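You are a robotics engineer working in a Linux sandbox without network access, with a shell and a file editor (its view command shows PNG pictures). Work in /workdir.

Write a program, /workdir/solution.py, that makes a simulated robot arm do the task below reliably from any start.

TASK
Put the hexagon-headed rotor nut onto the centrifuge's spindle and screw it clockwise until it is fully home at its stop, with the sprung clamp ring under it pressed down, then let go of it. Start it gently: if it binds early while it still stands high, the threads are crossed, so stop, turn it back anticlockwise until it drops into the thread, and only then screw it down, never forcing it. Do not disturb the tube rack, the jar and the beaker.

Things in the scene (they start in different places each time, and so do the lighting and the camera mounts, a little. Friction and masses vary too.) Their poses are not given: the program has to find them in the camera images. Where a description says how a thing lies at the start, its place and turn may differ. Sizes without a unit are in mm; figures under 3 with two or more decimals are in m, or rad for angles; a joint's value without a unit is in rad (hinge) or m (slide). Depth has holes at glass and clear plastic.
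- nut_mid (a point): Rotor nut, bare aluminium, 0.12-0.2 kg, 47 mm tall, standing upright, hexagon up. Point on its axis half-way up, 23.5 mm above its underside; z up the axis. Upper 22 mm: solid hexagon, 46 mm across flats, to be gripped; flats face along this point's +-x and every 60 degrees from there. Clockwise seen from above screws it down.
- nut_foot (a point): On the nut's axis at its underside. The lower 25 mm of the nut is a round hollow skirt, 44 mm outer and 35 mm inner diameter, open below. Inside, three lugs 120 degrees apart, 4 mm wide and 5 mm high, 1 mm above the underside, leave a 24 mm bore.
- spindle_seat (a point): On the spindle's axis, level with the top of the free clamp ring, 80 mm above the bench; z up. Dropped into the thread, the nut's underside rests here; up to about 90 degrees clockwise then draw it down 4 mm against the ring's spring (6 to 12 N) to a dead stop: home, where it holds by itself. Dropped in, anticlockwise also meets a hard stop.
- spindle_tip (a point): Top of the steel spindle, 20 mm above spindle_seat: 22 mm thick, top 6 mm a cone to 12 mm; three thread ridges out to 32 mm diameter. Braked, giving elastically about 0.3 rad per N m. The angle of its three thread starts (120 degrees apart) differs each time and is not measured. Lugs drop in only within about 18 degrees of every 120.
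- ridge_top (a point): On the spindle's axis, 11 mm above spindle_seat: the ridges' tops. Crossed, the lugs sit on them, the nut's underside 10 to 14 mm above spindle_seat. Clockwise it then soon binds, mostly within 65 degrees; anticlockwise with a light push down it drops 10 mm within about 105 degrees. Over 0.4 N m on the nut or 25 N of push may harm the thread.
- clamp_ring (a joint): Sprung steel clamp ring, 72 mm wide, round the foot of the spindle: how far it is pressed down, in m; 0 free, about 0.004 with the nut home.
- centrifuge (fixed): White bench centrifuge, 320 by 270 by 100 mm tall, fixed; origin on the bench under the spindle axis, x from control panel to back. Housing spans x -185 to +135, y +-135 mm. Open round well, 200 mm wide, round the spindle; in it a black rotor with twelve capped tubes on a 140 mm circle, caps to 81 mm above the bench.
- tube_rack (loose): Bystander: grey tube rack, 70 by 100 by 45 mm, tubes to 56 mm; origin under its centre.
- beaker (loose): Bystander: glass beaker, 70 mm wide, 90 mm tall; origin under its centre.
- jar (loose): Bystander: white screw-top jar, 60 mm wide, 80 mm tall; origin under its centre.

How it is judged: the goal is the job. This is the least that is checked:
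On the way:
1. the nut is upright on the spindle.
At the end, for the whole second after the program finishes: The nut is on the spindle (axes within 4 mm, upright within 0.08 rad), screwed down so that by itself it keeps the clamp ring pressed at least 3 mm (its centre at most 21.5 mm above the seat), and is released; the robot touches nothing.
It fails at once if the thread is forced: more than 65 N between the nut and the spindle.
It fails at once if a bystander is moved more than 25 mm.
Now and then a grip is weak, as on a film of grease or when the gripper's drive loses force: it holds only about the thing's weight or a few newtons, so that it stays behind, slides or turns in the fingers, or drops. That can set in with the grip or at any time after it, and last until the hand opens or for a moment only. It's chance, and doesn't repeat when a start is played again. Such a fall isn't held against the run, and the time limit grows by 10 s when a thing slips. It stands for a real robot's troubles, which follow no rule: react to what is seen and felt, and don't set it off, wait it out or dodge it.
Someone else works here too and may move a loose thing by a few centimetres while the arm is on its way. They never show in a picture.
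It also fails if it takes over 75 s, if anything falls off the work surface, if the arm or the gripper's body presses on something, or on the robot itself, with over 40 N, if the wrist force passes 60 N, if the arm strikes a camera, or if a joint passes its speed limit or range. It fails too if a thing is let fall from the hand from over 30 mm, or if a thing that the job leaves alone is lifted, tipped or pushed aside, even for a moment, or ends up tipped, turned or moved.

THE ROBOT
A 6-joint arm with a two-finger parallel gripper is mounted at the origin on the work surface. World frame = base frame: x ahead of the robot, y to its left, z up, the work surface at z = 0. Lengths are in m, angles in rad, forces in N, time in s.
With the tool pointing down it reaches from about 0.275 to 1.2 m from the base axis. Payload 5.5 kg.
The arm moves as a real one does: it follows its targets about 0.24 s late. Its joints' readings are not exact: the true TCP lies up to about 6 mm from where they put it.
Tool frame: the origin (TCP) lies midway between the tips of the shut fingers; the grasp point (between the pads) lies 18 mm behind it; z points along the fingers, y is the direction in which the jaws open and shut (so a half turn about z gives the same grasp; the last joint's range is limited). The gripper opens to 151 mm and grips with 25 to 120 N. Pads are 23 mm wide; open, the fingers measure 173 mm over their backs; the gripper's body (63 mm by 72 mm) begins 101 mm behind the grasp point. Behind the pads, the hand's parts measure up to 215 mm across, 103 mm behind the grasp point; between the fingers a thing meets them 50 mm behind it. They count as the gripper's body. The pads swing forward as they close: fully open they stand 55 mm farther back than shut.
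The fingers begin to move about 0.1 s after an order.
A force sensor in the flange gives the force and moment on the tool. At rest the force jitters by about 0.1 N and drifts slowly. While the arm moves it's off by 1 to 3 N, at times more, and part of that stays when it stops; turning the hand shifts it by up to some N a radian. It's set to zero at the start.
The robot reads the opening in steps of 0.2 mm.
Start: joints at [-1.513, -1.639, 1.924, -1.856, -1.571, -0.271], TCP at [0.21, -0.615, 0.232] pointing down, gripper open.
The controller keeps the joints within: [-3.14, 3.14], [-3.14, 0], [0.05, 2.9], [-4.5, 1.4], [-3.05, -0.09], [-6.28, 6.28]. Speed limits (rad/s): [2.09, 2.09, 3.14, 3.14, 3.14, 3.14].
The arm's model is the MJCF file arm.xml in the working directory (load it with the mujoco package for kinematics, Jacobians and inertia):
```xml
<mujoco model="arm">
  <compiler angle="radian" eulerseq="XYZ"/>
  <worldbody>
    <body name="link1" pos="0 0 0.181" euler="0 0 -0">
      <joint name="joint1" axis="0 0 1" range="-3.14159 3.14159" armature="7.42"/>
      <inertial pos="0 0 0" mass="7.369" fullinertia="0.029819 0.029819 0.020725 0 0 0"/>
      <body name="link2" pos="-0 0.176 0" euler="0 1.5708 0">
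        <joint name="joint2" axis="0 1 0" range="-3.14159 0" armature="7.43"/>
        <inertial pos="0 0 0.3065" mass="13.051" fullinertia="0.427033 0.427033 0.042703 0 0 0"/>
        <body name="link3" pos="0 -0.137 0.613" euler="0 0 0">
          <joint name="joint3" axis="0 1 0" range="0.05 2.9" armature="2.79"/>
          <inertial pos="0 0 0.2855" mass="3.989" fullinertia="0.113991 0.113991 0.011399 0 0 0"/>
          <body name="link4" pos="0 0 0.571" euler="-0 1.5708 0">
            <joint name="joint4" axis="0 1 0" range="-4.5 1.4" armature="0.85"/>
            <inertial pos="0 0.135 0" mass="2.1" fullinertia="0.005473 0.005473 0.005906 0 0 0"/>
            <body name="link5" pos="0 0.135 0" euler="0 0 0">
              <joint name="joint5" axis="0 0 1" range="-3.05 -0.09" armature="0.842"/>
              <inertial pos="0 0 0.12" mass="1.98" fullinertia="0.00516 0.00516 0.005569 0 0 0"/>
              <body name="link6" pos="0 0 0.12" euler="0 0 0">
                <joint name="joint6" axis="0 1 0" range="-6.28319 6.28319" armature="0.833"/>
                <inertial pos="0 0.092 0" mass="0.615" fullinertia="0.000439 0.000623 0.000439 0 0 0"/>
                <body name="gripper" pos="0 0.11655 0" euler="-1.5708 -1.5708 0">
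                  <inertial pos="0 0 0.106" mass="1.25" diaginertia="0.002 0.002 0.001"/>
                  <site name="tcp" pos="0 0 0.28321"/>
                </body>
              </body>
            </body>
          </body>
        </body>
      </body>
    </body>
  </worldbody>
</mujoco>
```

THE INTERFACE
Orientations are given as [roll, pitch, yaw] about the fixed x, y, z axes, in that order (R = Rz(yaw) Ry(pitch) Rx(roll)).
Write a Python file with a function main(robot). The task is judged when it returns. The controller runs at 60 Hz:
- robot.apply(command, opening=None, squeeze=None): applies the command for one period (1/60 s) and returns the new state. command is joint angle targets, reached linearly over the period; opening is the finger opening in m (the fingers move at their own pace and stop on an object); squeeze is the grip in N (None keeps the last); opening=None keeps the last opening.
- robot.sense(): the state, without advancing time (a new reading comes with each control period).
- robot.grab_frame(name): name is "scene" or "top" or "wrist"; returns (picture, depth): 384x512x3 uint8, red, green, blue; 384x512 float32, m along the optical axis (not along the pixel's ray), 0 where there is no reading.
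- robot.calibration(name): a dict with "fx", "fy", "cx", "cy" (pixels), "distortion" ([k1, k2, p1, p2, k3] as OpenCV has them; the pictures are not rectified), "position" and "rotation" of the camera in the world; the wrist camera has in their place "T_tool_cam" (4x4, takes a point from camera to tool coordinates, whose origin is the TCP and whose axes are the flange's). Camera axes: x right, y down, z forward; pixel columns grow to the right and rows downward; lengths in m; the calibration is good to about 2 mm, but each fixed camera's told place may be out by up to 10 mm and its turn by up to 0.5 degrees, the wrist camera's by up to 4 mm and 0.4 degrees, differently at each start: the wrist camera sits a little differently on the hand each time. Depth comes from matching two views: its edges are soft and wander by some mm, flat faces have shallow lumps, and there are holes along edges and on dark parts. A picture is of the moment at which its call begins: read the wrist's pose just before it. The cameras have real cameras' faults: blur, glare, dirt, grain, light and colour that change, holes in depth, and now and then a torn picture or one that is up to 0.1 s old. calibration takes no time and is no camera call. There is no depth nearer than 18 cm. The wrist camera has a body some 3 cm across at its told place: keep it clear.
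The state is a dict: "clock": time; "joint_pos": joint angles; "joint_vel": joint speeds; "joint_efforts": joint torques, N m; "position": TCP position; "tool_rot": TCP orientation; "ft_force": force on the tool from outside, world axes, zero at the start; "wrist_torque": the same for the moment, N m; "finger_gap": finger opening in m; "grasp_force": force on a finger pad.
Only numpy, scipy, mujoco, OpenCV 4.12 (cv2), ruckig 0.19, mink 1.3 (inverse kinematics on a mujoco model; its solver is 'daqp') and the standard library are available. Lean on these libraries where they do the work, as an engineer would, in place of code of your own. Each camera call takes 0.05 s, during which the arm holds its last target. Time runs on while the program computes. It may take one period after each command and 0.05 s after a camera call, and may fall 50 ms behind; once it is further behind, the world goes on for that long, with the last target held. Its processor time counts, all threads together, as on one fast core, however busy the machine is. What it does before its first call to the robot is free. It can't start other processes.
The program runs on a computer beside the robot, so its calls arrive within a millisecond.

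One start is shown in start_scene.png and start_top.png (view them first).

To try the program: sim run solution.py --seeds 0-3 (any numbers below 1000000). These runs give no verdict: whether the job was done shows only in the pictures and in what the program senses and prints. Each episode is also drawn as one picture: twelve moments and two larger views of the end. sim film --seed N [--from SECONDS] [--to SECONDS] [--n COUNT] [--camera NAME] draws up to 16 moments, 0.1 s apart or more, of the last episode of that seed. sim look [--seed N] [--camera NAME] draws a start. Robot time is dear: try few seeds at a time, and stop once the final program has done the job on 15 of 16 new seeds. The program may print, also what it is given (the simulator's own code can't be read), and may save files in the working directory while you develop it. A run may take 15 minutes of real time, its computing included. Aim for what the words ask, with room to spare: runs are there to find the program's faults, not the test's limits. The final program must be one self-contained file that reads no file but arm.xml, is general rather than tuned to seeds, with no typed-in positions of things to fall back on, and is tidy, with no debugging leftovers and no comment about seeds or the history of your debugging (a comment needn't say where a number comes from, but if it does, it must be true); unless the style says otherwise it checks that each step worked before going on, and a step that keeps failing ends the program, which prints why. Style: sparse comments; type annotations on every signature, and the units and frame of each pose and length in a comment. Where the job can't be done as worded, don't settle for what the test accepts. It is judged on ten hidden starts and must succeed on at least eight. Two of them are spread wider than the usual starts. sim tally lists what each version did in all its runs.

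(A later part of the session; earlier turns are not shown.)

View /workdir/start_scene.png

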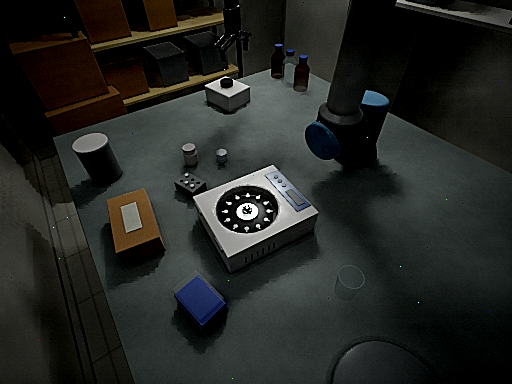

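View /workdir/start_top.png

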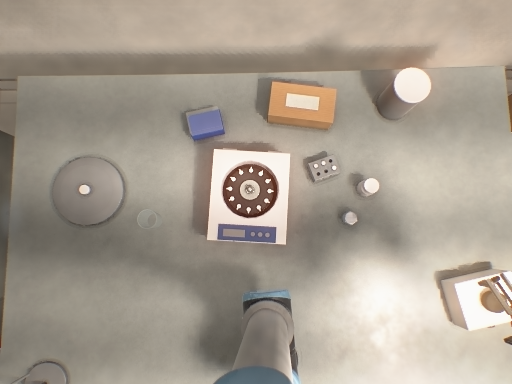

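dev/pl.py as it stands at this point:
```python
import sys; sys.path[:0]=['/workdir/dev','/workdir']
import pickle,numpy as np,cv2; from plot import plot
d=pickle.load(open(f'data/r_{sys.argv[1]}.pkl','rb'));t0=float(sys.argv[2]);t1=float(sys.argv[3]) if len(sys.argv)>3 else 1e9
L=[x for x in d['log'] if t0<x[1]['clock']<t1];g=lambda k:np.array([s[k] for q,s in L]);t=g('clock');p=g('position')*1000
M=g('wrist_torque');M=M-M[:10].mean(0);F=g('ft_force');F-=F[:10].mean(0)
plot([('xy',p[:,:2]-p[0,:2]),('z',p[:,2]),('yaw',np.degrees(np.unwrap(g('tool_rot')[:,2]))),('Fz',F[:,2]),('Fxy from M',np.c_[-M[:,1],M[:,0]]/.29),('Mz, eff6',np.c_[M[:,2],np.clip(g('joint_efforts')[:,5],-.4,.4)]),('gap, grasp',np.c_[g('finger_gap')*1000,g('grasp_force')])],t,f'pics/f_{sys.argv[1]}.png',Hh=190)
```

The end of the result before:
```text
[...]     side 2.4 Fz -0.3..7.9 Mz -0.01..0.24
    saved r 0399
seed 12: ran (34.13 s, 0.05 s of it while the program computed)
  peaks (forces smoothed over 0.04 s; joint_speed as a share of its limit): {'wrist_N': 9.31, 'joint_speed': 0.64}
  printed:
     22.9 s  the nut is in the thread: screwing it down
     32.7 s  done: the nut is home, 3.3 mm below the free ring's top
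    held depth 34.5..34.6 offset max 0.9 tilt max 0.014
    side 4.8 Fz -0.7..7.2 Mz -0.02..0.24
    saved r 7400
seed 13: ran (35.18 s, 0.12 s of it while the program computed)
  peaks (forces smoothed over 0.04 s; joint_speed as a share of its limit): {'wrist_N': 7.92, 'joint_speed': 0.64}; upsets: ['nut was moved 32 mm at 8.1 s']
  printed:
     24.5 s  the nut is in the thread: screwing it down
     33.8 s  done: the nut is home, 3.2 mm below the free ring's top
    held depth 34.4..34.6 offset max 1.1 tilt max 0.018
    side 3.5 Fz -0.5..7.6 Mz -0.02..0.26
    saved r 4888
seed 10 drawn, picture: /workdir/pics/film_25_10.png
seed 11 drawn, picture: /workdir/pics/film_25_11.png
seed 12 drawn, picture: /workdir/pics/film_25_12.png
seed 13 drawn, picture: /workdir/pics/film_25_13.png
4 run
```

```bash
cd /workdir; python dev/pl.py 7400 18 31; python dev/pl.py 4888 19.5 32; python - <<'E'
import cv2,numpy as np
a=[cv2.imread(f'pics/f_{k}.png')[190:1140] for k in('7400','4888')];cv2.imwrite('pics/v.png',np.vstack(a))
E
```

View /workdir/pics/v.png

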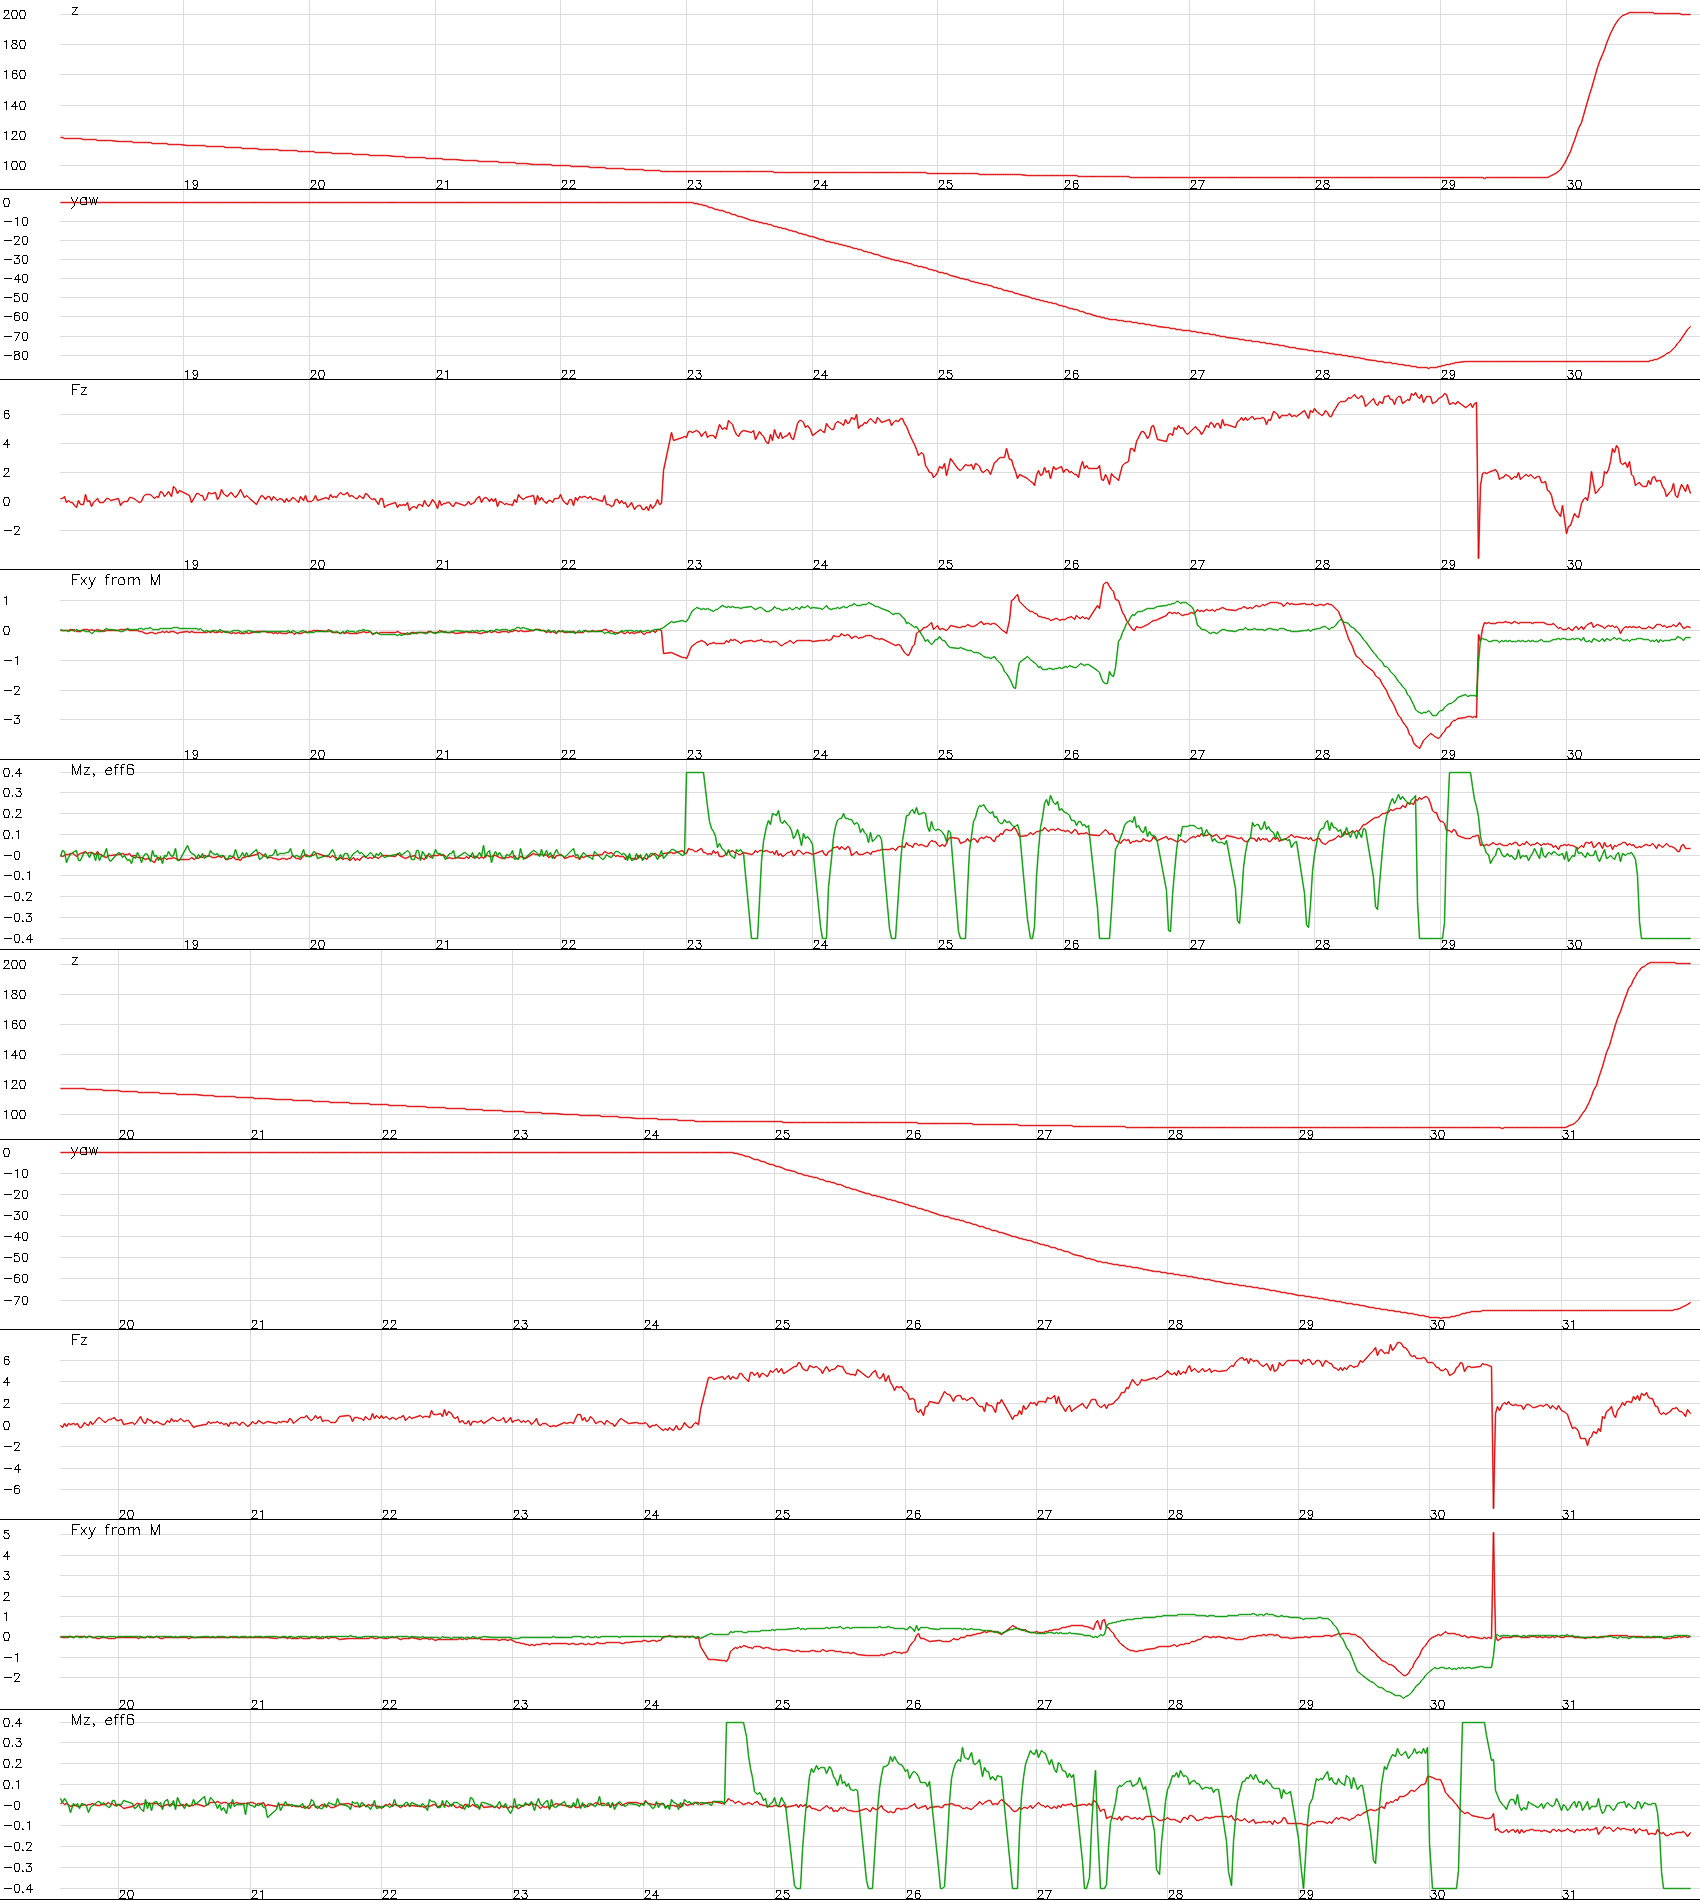

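```bash
cd /workdir; sed -n '/^class Job/,$p' solution.py; awk 'length>120{print FILENAME": "FNR": "length}' solution.py; wc -l solution.py; python - <<'E'
import ast
t=ast.parse(open('/workdir/solution.py').read())
for n in ast.walk(t):
    if isinstance(n,ast.FunctionDef) and (n.returns is None or any(a.annotation is None and a.arg!='self' for a in n.args.args)): print('unannotated',n.name)
E
```

```text
class Job:
    def __init__(self, robot: Any, model: mujoco.MjModel) -> None:
        self.arm = Arm(robot, model)
        self.top, self.scene, self.wrist = (Camera(robot, name) for name in ("top", "scene", "wrist"))
        self.parked = self.arm.goal.copy()  # hand pose that leaves the bench in view
        self.ground: HeightMap      # everything on the bench but the nut
        self.seat = np.zeros(3)     # m, world: spindle_seat
        self.depth = GRIP_DEPTH     # m, held nut's top above the TCP
        self.gap = NUT_FLATS        # m, finger opening on the held nut
        self.aloft = False          # the nut has been lifted and is not yet over the spindle's tip

    def say(self, message: str) -> None:
        print(f"{self.arm.state['clock']:5.1f} s  {message}")

    def see(self, measure: Callable[[View], T]) -> T:
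        """A measurement from the wrist camera, on a new picture if one is spoilt."""
        for _ in range(2):
            try:
                return measure(self.wrist.look())
            except StepFailed:
                self.arm.hold(0.05)
        return measure(self.wrist.look())

    def survey(self, find: Callable[[HeightMap], Array]) -> tuple[Array, HeightMap]:
        """Rough place (m, world) of a thing, and the map it was found on, from the fixed cameras."""
        for camera in (self.top, self.top, self.scene, self.scene):
            points = camera.look().points
            bench = points[np.abs(points[:, 2]) < 0.03][::13]
            plane = fit_plane(bench, (0.03, 0.012, 0.006, 0.005))
            points[:, 2] -= points[:, :2] @ plane[:2] + plane[2]
            try:
                ground = HeightMap(points, 0.3)
                return find(ground), ground
            except StepFailed as error:
                failure = error
        raise failure

    def locate_spindle(self, well: Array) -> None:
        """Look at the clamp ring, near well (m, world), from three sides. That separates its
        place from the wrist camera's mounting error, and shows the force sensor's shift."""
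        seen, equations, since = [], [], 0
        for yaw in (-2.1, 0.0, 2.1):
            self.arm.move(np.r_[well[:2], 0.145, yaw, 0])
            self.arm.hold(0.35)
            since = since or len(self.arm.readings)
            seen.append(self.see(lambda view: measure_seat(view, well)))
            equations.append(np.c_[np.eye(2), -tool_axes(yaw)[:2, :2]])
        rings = np.array(seen)
        fit, residual = np.linalg.lstsq(np.vstack(equations), rings[:, :2].ravel(), rcond=None)[:2]
        if np.sqrt(residual[0]) > 0.001:
            raise StepFailed("the views of the clamp ring disagree")
        self.seat = np.r_[fit[:2], np.median(rings[:, 2])]
        self.wrist.mount[:2, 3] += fit[2:]
        self.arm.learn_bias(since)

    def on_spindle(self, nut: Nut) -> bool:
        return bool(np.linalg.norm(nut.middle[:2] - self.seat[:2]) < 0.007 and nut.axis[2] > 0.98
                    and nut.top[2] - NUT_HEIGHT - self.seat[2] < LANDED_LEVEL)

    def hover(self, place: Array, z: float, yaw: float) -> None:
        """Come to rest over place (m, world) with the TCP at z (m, world)."""
        self.arm.opening = LOOK_OPENING
        self.arm.move(np.r_[place[:2], z, yaw, 0])
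        self.arm.hold(0.3)

    def below(self, view: View) -> HeightMap:
        return HeightMap(around(view.points, self.arm.goal, 0.25), self.arm.goal[2] - 0.005)

    def spot_nut(self, view: View) -> Array:
        """Rough place (m, world) of the nut's highest part."""
        heights = around(view.points, self.seat, 0.017)[:, 2]
        if len(heights) > 100 and np.median(heights) > self.seat[2] + 0.035:
            return np.r_[self.seat[:2], np.median(heights)]
        return self.below(view).nut(self.seat)

    def study_nut(self, view: View, fallen: bool) -> Nut:
        ground, place = self.below(view), self.spot_nut(view)
        nut = measure_fallen(view, ground, place) if fallen else measure_upright(view, place)
        self.ground.update(ground)
        self.ground.erase(nut.middle - [0, 0, NUT_HEIGHT / 2], NUT_REACH + 0.003)
        return nut

    def search(self, guess: Array, yaw: float) -> Array:
        """Rough place (m, world) of the nut: near guess (m, world), in the well, or anywhere on the bench."""
        # The hand hides what lies behind it, so it stands back from the well.
        for place in (guess, self.seat - 0.06 * tool_axes(yaw)[:, 0]):
            self.hover(place, LOOK_HEIGHT, yaw)
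            try:
                return self.see(self.spot_nut)
            except StepFailed as error:
                self.say(f"{error}: searching on")
        self.arm.move(self.parked)
        self.hover(self.survey(lambda bench: bench.nut(self.seat))[0], LOOK_HEIGHT, yaw)
        return self.see(self.spot_nut)

    def find_nut(self, guess: Array, yaw: float) -> Nut:
        """Measure the nut, last known near guess (m, world), with the hand at yaw (rad, world)."""
        place = self.search(guess, yaw)
        self.hover(place, place[2] + 0.085, yaw)
        try:
            return self.see(lambda view: self.study_nut(view, fallen=False))
        except StepFailed:
            return self.study_nut(self.wrist.look(), fallen=True)

    def close_on(self, hand: Array, speed: float) -> None:
        """Go to a hand pose round the nut at speed (m/s) and grip."""
        arm = self.arm
        arm.opening = GRIP_OPENING
        arm.tare()
        if not arm.move(hand, speed, 0.8, lambda: np.linalg.norm(arm.load()[:3]) > 12):
            raise StepFailed("the fingers met something on the way to the nut")
        arm.hold(0.45)
        arm.tare()
        # Close slowly, so that the pads do not strike the nut.
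        for opening in np.r_[np.linspace(0.057, 0.042, 24), 0.03]:
            arm.opening = opening
            arm.step(arm.goal)
        arm.hold(0.35)
        self.gap = arm.state["finger_gap"]
        if not self.holding():
            raise StepFailed("the fingers closed on nothing")

    def grip_yaw(self, nut: Nut) -> float | None:
        """Yaw (rad, world) of the roomiest grip from above on two flats, if there is one."""
        if nut.flat is None:
            return None
        tcp = nut.top - [0, 0, GRIP_DEPTH]  # m, world
        obstacles = self.ground.surface()
        obstacles = obstacles[obstacles[:, 2] > tcp[2]]
        yaws = wrap(nut.flat + np.pi / 2, np.pi / 3) + np.pi / 3 * np.arange(-1, 2)
        room = np.array([clearance(obstacles, np.r_[tcp, yaw, 0]) for yaw in yaws])
        choice = np.argmax(np.minimum(room, 0.025) - 0.002 * np.abs(yaws))
        return float(yaws[choice]) if room[choice] > 0.002 else None

    def grip(self, nut: Nut, yaw: float) -> None:
        self.arm.move(np.r_[nut.top[:2], self.arm.goal[2], yaw, 0])
        self.hover(nut.top, nut.top[2] + 0.035, yaw)
        closer = self.see(lambda view: measure_upright(view, nut.top))
        twist = wrap(closer.flat - nut.flat, np.pi / 3)
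        if np.linalg.norm(closer.top - nut.top) > 0.005 or abs(twist) > 0.25:
            raise StepFailed("the nut has moved")
        self.close_on(np.r_[closer.top - [0, 0, GRIP_DEPTH], yaw + twist / 2, 0], 0.12)
        self.depth = GRIP_DEPTH
        if abs(self.gap - NUT_FLATS) > 0.003:
            raise StepFailed("the fingers did not close on the nut's flats")
        if np.linalg.norm(self.track()[0]) > 0.003:
            raise StepFailed("the nut is off centre in the fingers")

    def holding(self) -> bool:
        return self.arm.state["finger_gap"] > NUT_FLATS - 0.007

    def slipping(self) -> bool:
        state = self.arm.state
        return abs(state["finger_gap"] - self.gap) > 0.001 or state["grasp_force"] < 0.5 * SQUEEZE

    def track(self) -> tuple[Array, float]:
        """Look at the upright nut in the fingers and update depth. Returns its top's x, y from the
        TCP (m, world axes) and its tilt (rad), or zeros where glare hides them."""
        tcp, view = self.arm.robot.sense()["position"], self.wrist.look()
        if not self.holding():
            raise StepFailed("the nut has slipped out of the fingers")
        face = around(view.points, tcp, 0.018) - tcp
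        face = face[face[:, 2] > -0.005]
        if len(face) < 300:
            return np.zeros(2), 0.0
        plane = fit_plane(face, (0.008, 0.003, 0.0015))
        self.depth = float(plane[2])
        top, quality = view.circle(tcp + [0, 0, self.depth], NUT_FACE_RADIUS, 0.006)
        return (top - tcp)[:2] if quality > 0.45 else np.zeros(2), float(np.hypot(*plane[:2]))

    def level(self) -> float:
        """Height (m) of the held nut's underside above the seat."""
        return float(self.arm.state["position"][2] + self.depth - NUT_HEIGHT - self.seat[2])

    def hand_z(self, level: float) -> float:
        """TCP height (m, world) that puts the held nut's underside at level (m above the seat)."""
        return float(self.seat[2] + level + NUT_HEIGHT - self.depth)

    def carry(self) -> None:
        """Bring the upright nut from where it was gripped to just above the spindle's tip."""
        arm = self.arm
        arm.move_z(arm.goal[2] + 0.008, 0.1, 0.5)
        arm.hold(0.15)
        self.track()
        if self.depth < GRIP_DEPTH - 0.004 or self.slipping():
            raise StepFailed("the grip is too weak to lift the nut")

        self.aloft = True
        lifted = arm.move_z(max(self.hand_z(CARRY_LEVEL), arm.goal[2]), 0.3, 1.0, self.slipping)
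        self.track()
        if not lifted or self.depth < GRIP_DEPTH - 0.004:
            raise StepFailed("the nut slips while it is lifted")
        # Once at the centrifuge, the spindle is the best place for a slipping nut.
        if not arm.move(np.r_[self.seat[:2], arm.goal[2], 0, 0], 0.3, 1.2,
                        lambda: self.slipping() and np.linalg.norm(arm.goal[:2] - self.seat[:2]) > 0.25):
            raise StepFailed("the nut slips while it is carried")
        arm.hold(0.2)
        offset, tilt = self.track()
        if tilt > 0.09:
            raise StepFailed("the nut hangs askew in the fingers")
        arm.move(np.r_[self.seat[:2] - offset, self.hand_z(CLEAR_LEVEL), 0, 0], 0.08, 0.5)
        self.aloft = False
        arm.hold(0.45)
        arm.tare()
        self.track()
        self.gap = arm.state["finger_gap"]

    def work(self, spin: Callable[[Array], float], done: Callable[[Array], bool],
             seconds: float, failure: str) -> None:
        """Push down lightly, give way sideways and turn at spin(load) rad/s until done(load)."""
        arm, depth = self.arm, self.depth
        for tick in range(1, round(seconds / DT)):
            load = arm.load()
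            if done(load):
                return
            if np.linalg.norm(load[:3]) > 18:
                raise StepFailed("the nut is jammed")
            rate = spin(load)
            sink = 0.005 if load[2] < 1.5 and rate == 0 else 0.00045 * (PUSH - load[2])  # m/s
            sideways = np.clip(0.0003 * load[:2], -0.003, 0.003)  # m/s, world
            arm.step(arm.goal + DT * np.r_[sideways, -sink, rate, 0])
            # Taking a picture pauses the control, so not while torque is building up.
            if tick % 30 == 0 and abs(load[3]) < 0.15:
                self.track()
            if abs(self.depth - depth) > 0.003 or (self.slipping() and self.level() < LANDED_LEVEL):
                raise StepFailed("the nut slips in the fingers")
        raise StepFailed(failure)

    def rests_below(self, level: float, load: Array) -> bool:
        """Whether the nut bears on something below level (m above the seat)."""
        return self.level() < (level if load[2] > 3.5 else -0.0005)

    def screw(self) -> None:
        arm = self.arm
        self.work(lambda load: 0.0, lambda load: self.rests_below(LANDED_LEVEL, load),
                  8.0, "the nut does not go onto the spindle")
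        offset, _ = self.track()
        if np.linalg.norm(offset) > 0.002 or self.depth < GRIP_DEPTH - 0.012:
            raise StepFailed("the nut needs a better grip")

        if self.level() > DROPPED_LEVEL:
            self.say(f"the nut stands {1000 * self.level():.0f} mm high, crossed: turning it back")
            self.work(lambda load: 0.42 if load[2] > 3 and load[3] > -0.15 else 0.0,
                      lambda load: self.rests_below(DROPPED_LEVEL, load),
                      10.0, "the nut does not drop into the thread")
            self.track()
        if self.level() > DROPPED_LEVEL:
            raise StepFailed("the nut slid in the fingers instead of dropping")

        self.say("the nut is in the thread: screwing it down")
        self.work(lambda load: -0.35 if self.level() > HOME_LEVEL and load[3] < 0.17 else -0.2,
                  lambda load: load[3] > (STOP_TORQUE if self.level() < HOME_LEVEL else BIND_TORQUE),
                  10.0, "the nut meets no stop")
        # Turn back only as far as the spindle's brake has given.
        arm.move(arm.goal + [0, 0, 0, 0.06, 0])
        self.track()
        if self.level() > HOME_LEVEL:
            arm.move(arm.goal + [0, 0, 0, 0.1, 0])
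            raise StepFailed("the nut binds short of home")

    def stand_up(self, nut: Nut) -> None:
        """Take a fallen or hemmed-in nut to bare bench, turning it towards upright on the way."""
        arm = self.arm
        obstacles = self.ground.surface()
        hand, pitch, behind = plan_turn(nut, obstacles)
        self.say(f"the nut leans {np.degrees(np.arccos(nut.axis[2])):.0f} degrees: setting it down afresh")
        start = hand - np.r_[0.06 * tool_axes(*hand[3:])[:, 2], 0, 0]  # hand pose
        high = max(arm.goal[2], start[2], 0.16)  # m, world z
        arm.move(np.r_[start[:2], high, hand[3], 0])
        arm.move(start, 0.25)
        arm.hold(0.3)
        self.close_on(hand, 0.07)

        spot = self.ground.free_spot(nut.middle, 0.15)
        middle = np.r_[spot, self.seat[2] - SEAT_HEIGHT + 0.029]  # m, world: a little above the bench
        obstacles = obstacles[obstacles[:, 2] > 0.015]
        ends = [np.r_[middle + behind * tool_axes(yaw, pitch)[:, 2], yaw, pitch]
                for yaw in hand[3] + wrap(np.arange(8) * np.pi / 4)]
        end = max((end for end in ends if np.linalg.norm((end[:3] - 0.4 * tool_axes(*end[3:])[:, 2])[:2]) > 0.35),
                  key=lambda end: min(clearance(obstacles, end), 0.05) - 0.01 * abs(end[3] - hand[3]))
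        # On the spot there is no need to lift it over anything.
        if np.linalg.norm(spot - nut.middle[:2]) > 0.02 or abs(end[3] - hand[3]) > 0.1:
            arm.move_z(max(hand[2] + 0.04, 0.15), 0.3, 1.0)
            arm.move(np.r_[end[:2], arm.goal[2], end[3], 0], 0.3, 1.0)
        else:
            arm.move_z(hand[2] + 0.03, 0.3, 1.0)
        arm.move(end + [0, 0, 0.015, 0, 0], 0.25, 1.0)
        arm.move(end, 0.05, 0.6, lambda: arm.load()[2] > 15)
        arm.hold(0.1)

    def set_down(self) -> None:
        """Stand the upright nut on the nearest bare bench."""
        arm = self.arm
        spot = self.ground.free_spot(arm.goal, 0.08)
        if self.level() > CARRY_LEVEL - 0.03 and np.linalg.norm(spot - arm.goal[:2]) > 0.01:
            arm.move_z(max(self.hand_z(CARRY_LEVEL - 0.015), arm.goal[2]))
            arm.move(np.r_[spot, arm.goal[2:]], 0.3, 1.2)
        for above in (0.03, 0.005):  # m, nut's underside above the floor under it
            self.track()
            floor = around(self.ground.surface(), arm.goal, 0.025)[:, 2].max(initial=self.seat[2] - SEAT_HEIGHT)
            arm.move_z(min(floor + above + NUT_HEIGHT - self.depth, arm.goal[2]), 0.2, 0.8)
        arm.hold(0.15)

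    def let_go(self) -> None:
        arm = self.arm
        if self.aloft and self.holding():
            try:
                self.set_down()
            except StepFailed as error:
                self.say(str(error))
        self.aloft = False
        arm.opening = GRIP_OPENING
        arm.hold(0.5)
        if abs(arm.goal[4]) > 1e-6:
            arm.move(arm.goal - np.r_[0.06 * tool_axes(*arm.goal[3:])[:, 2], 0, 0], 0.2)
        arm.move(np.r_[arm.goal[:2], LOOK_HEIGHT, arm.goal[3], 0], 0.3)

    def run(self) -> None:
        well, self.ground = self.survey(HeightMap.well)
        guess, _ = self.survey(HeightMap.nut)
        self.ground.erase(np.r_[guess[:2], 0], 0.045)
        try:
            self.locate_spindle(well)
        except StepFailed as error:
            self.say(f"{error}: looking again")
            self.locate_spindle(well)
        self.ground.corner += (self.seat - well)[:2]

        tightened, misses = False, 0
        for _ in range(ATTEMPTS):
            try:
                nut = self.find_nut(guess, (0.0, 1.0, -1.0)[misses % 3])
                if nut.flat is None and self.on_spindle(nut):
                    raise StepFailed("the nut on the spindle is not seen clearly")
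            except StepFailed as error:
                self.say(str(error))
                guess, misses = self.arm.goal, misses + 1
                continue
            level = nut.top[2] - NUT_HEIGHT - self.seat[2]  # m above the seat
            if tightened and self.on_spindle(nut) and level < HOME_LEVEL:
                self.say(f"done: the nut is home, {-1000 * level:.1f} mm below the free ring's top")
                return
            tightened = False
            try:
                yaw = self.grip_yaw(nut)
                if yaw is not None:
                    self.grip(nut, yaw)
                    if not self.on_spindle(nut):
                        self.carry()
                    self.screw()
                    tightened = True
                elif self.on_spindle(nut):
                    raise StepFailed("no room for the fingers round the nut")
                else:
                    self.stand_up(nut)
            except StepFailed as error:
                self.say(str(error))
            guess = self.arm.goal
            self.let_go()
        raise StepFailed(f"the nut is not home after {ATTEMPTS} attempts")


def main(robot: Any) -> None:
    job = Job(robot, mujoco.MjModel.from_xml_path("arm.xml"))
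    try:
        job.run()
    except StepFailed as error:
        job.say(f"giving up: {error}")
824 solution.py
```

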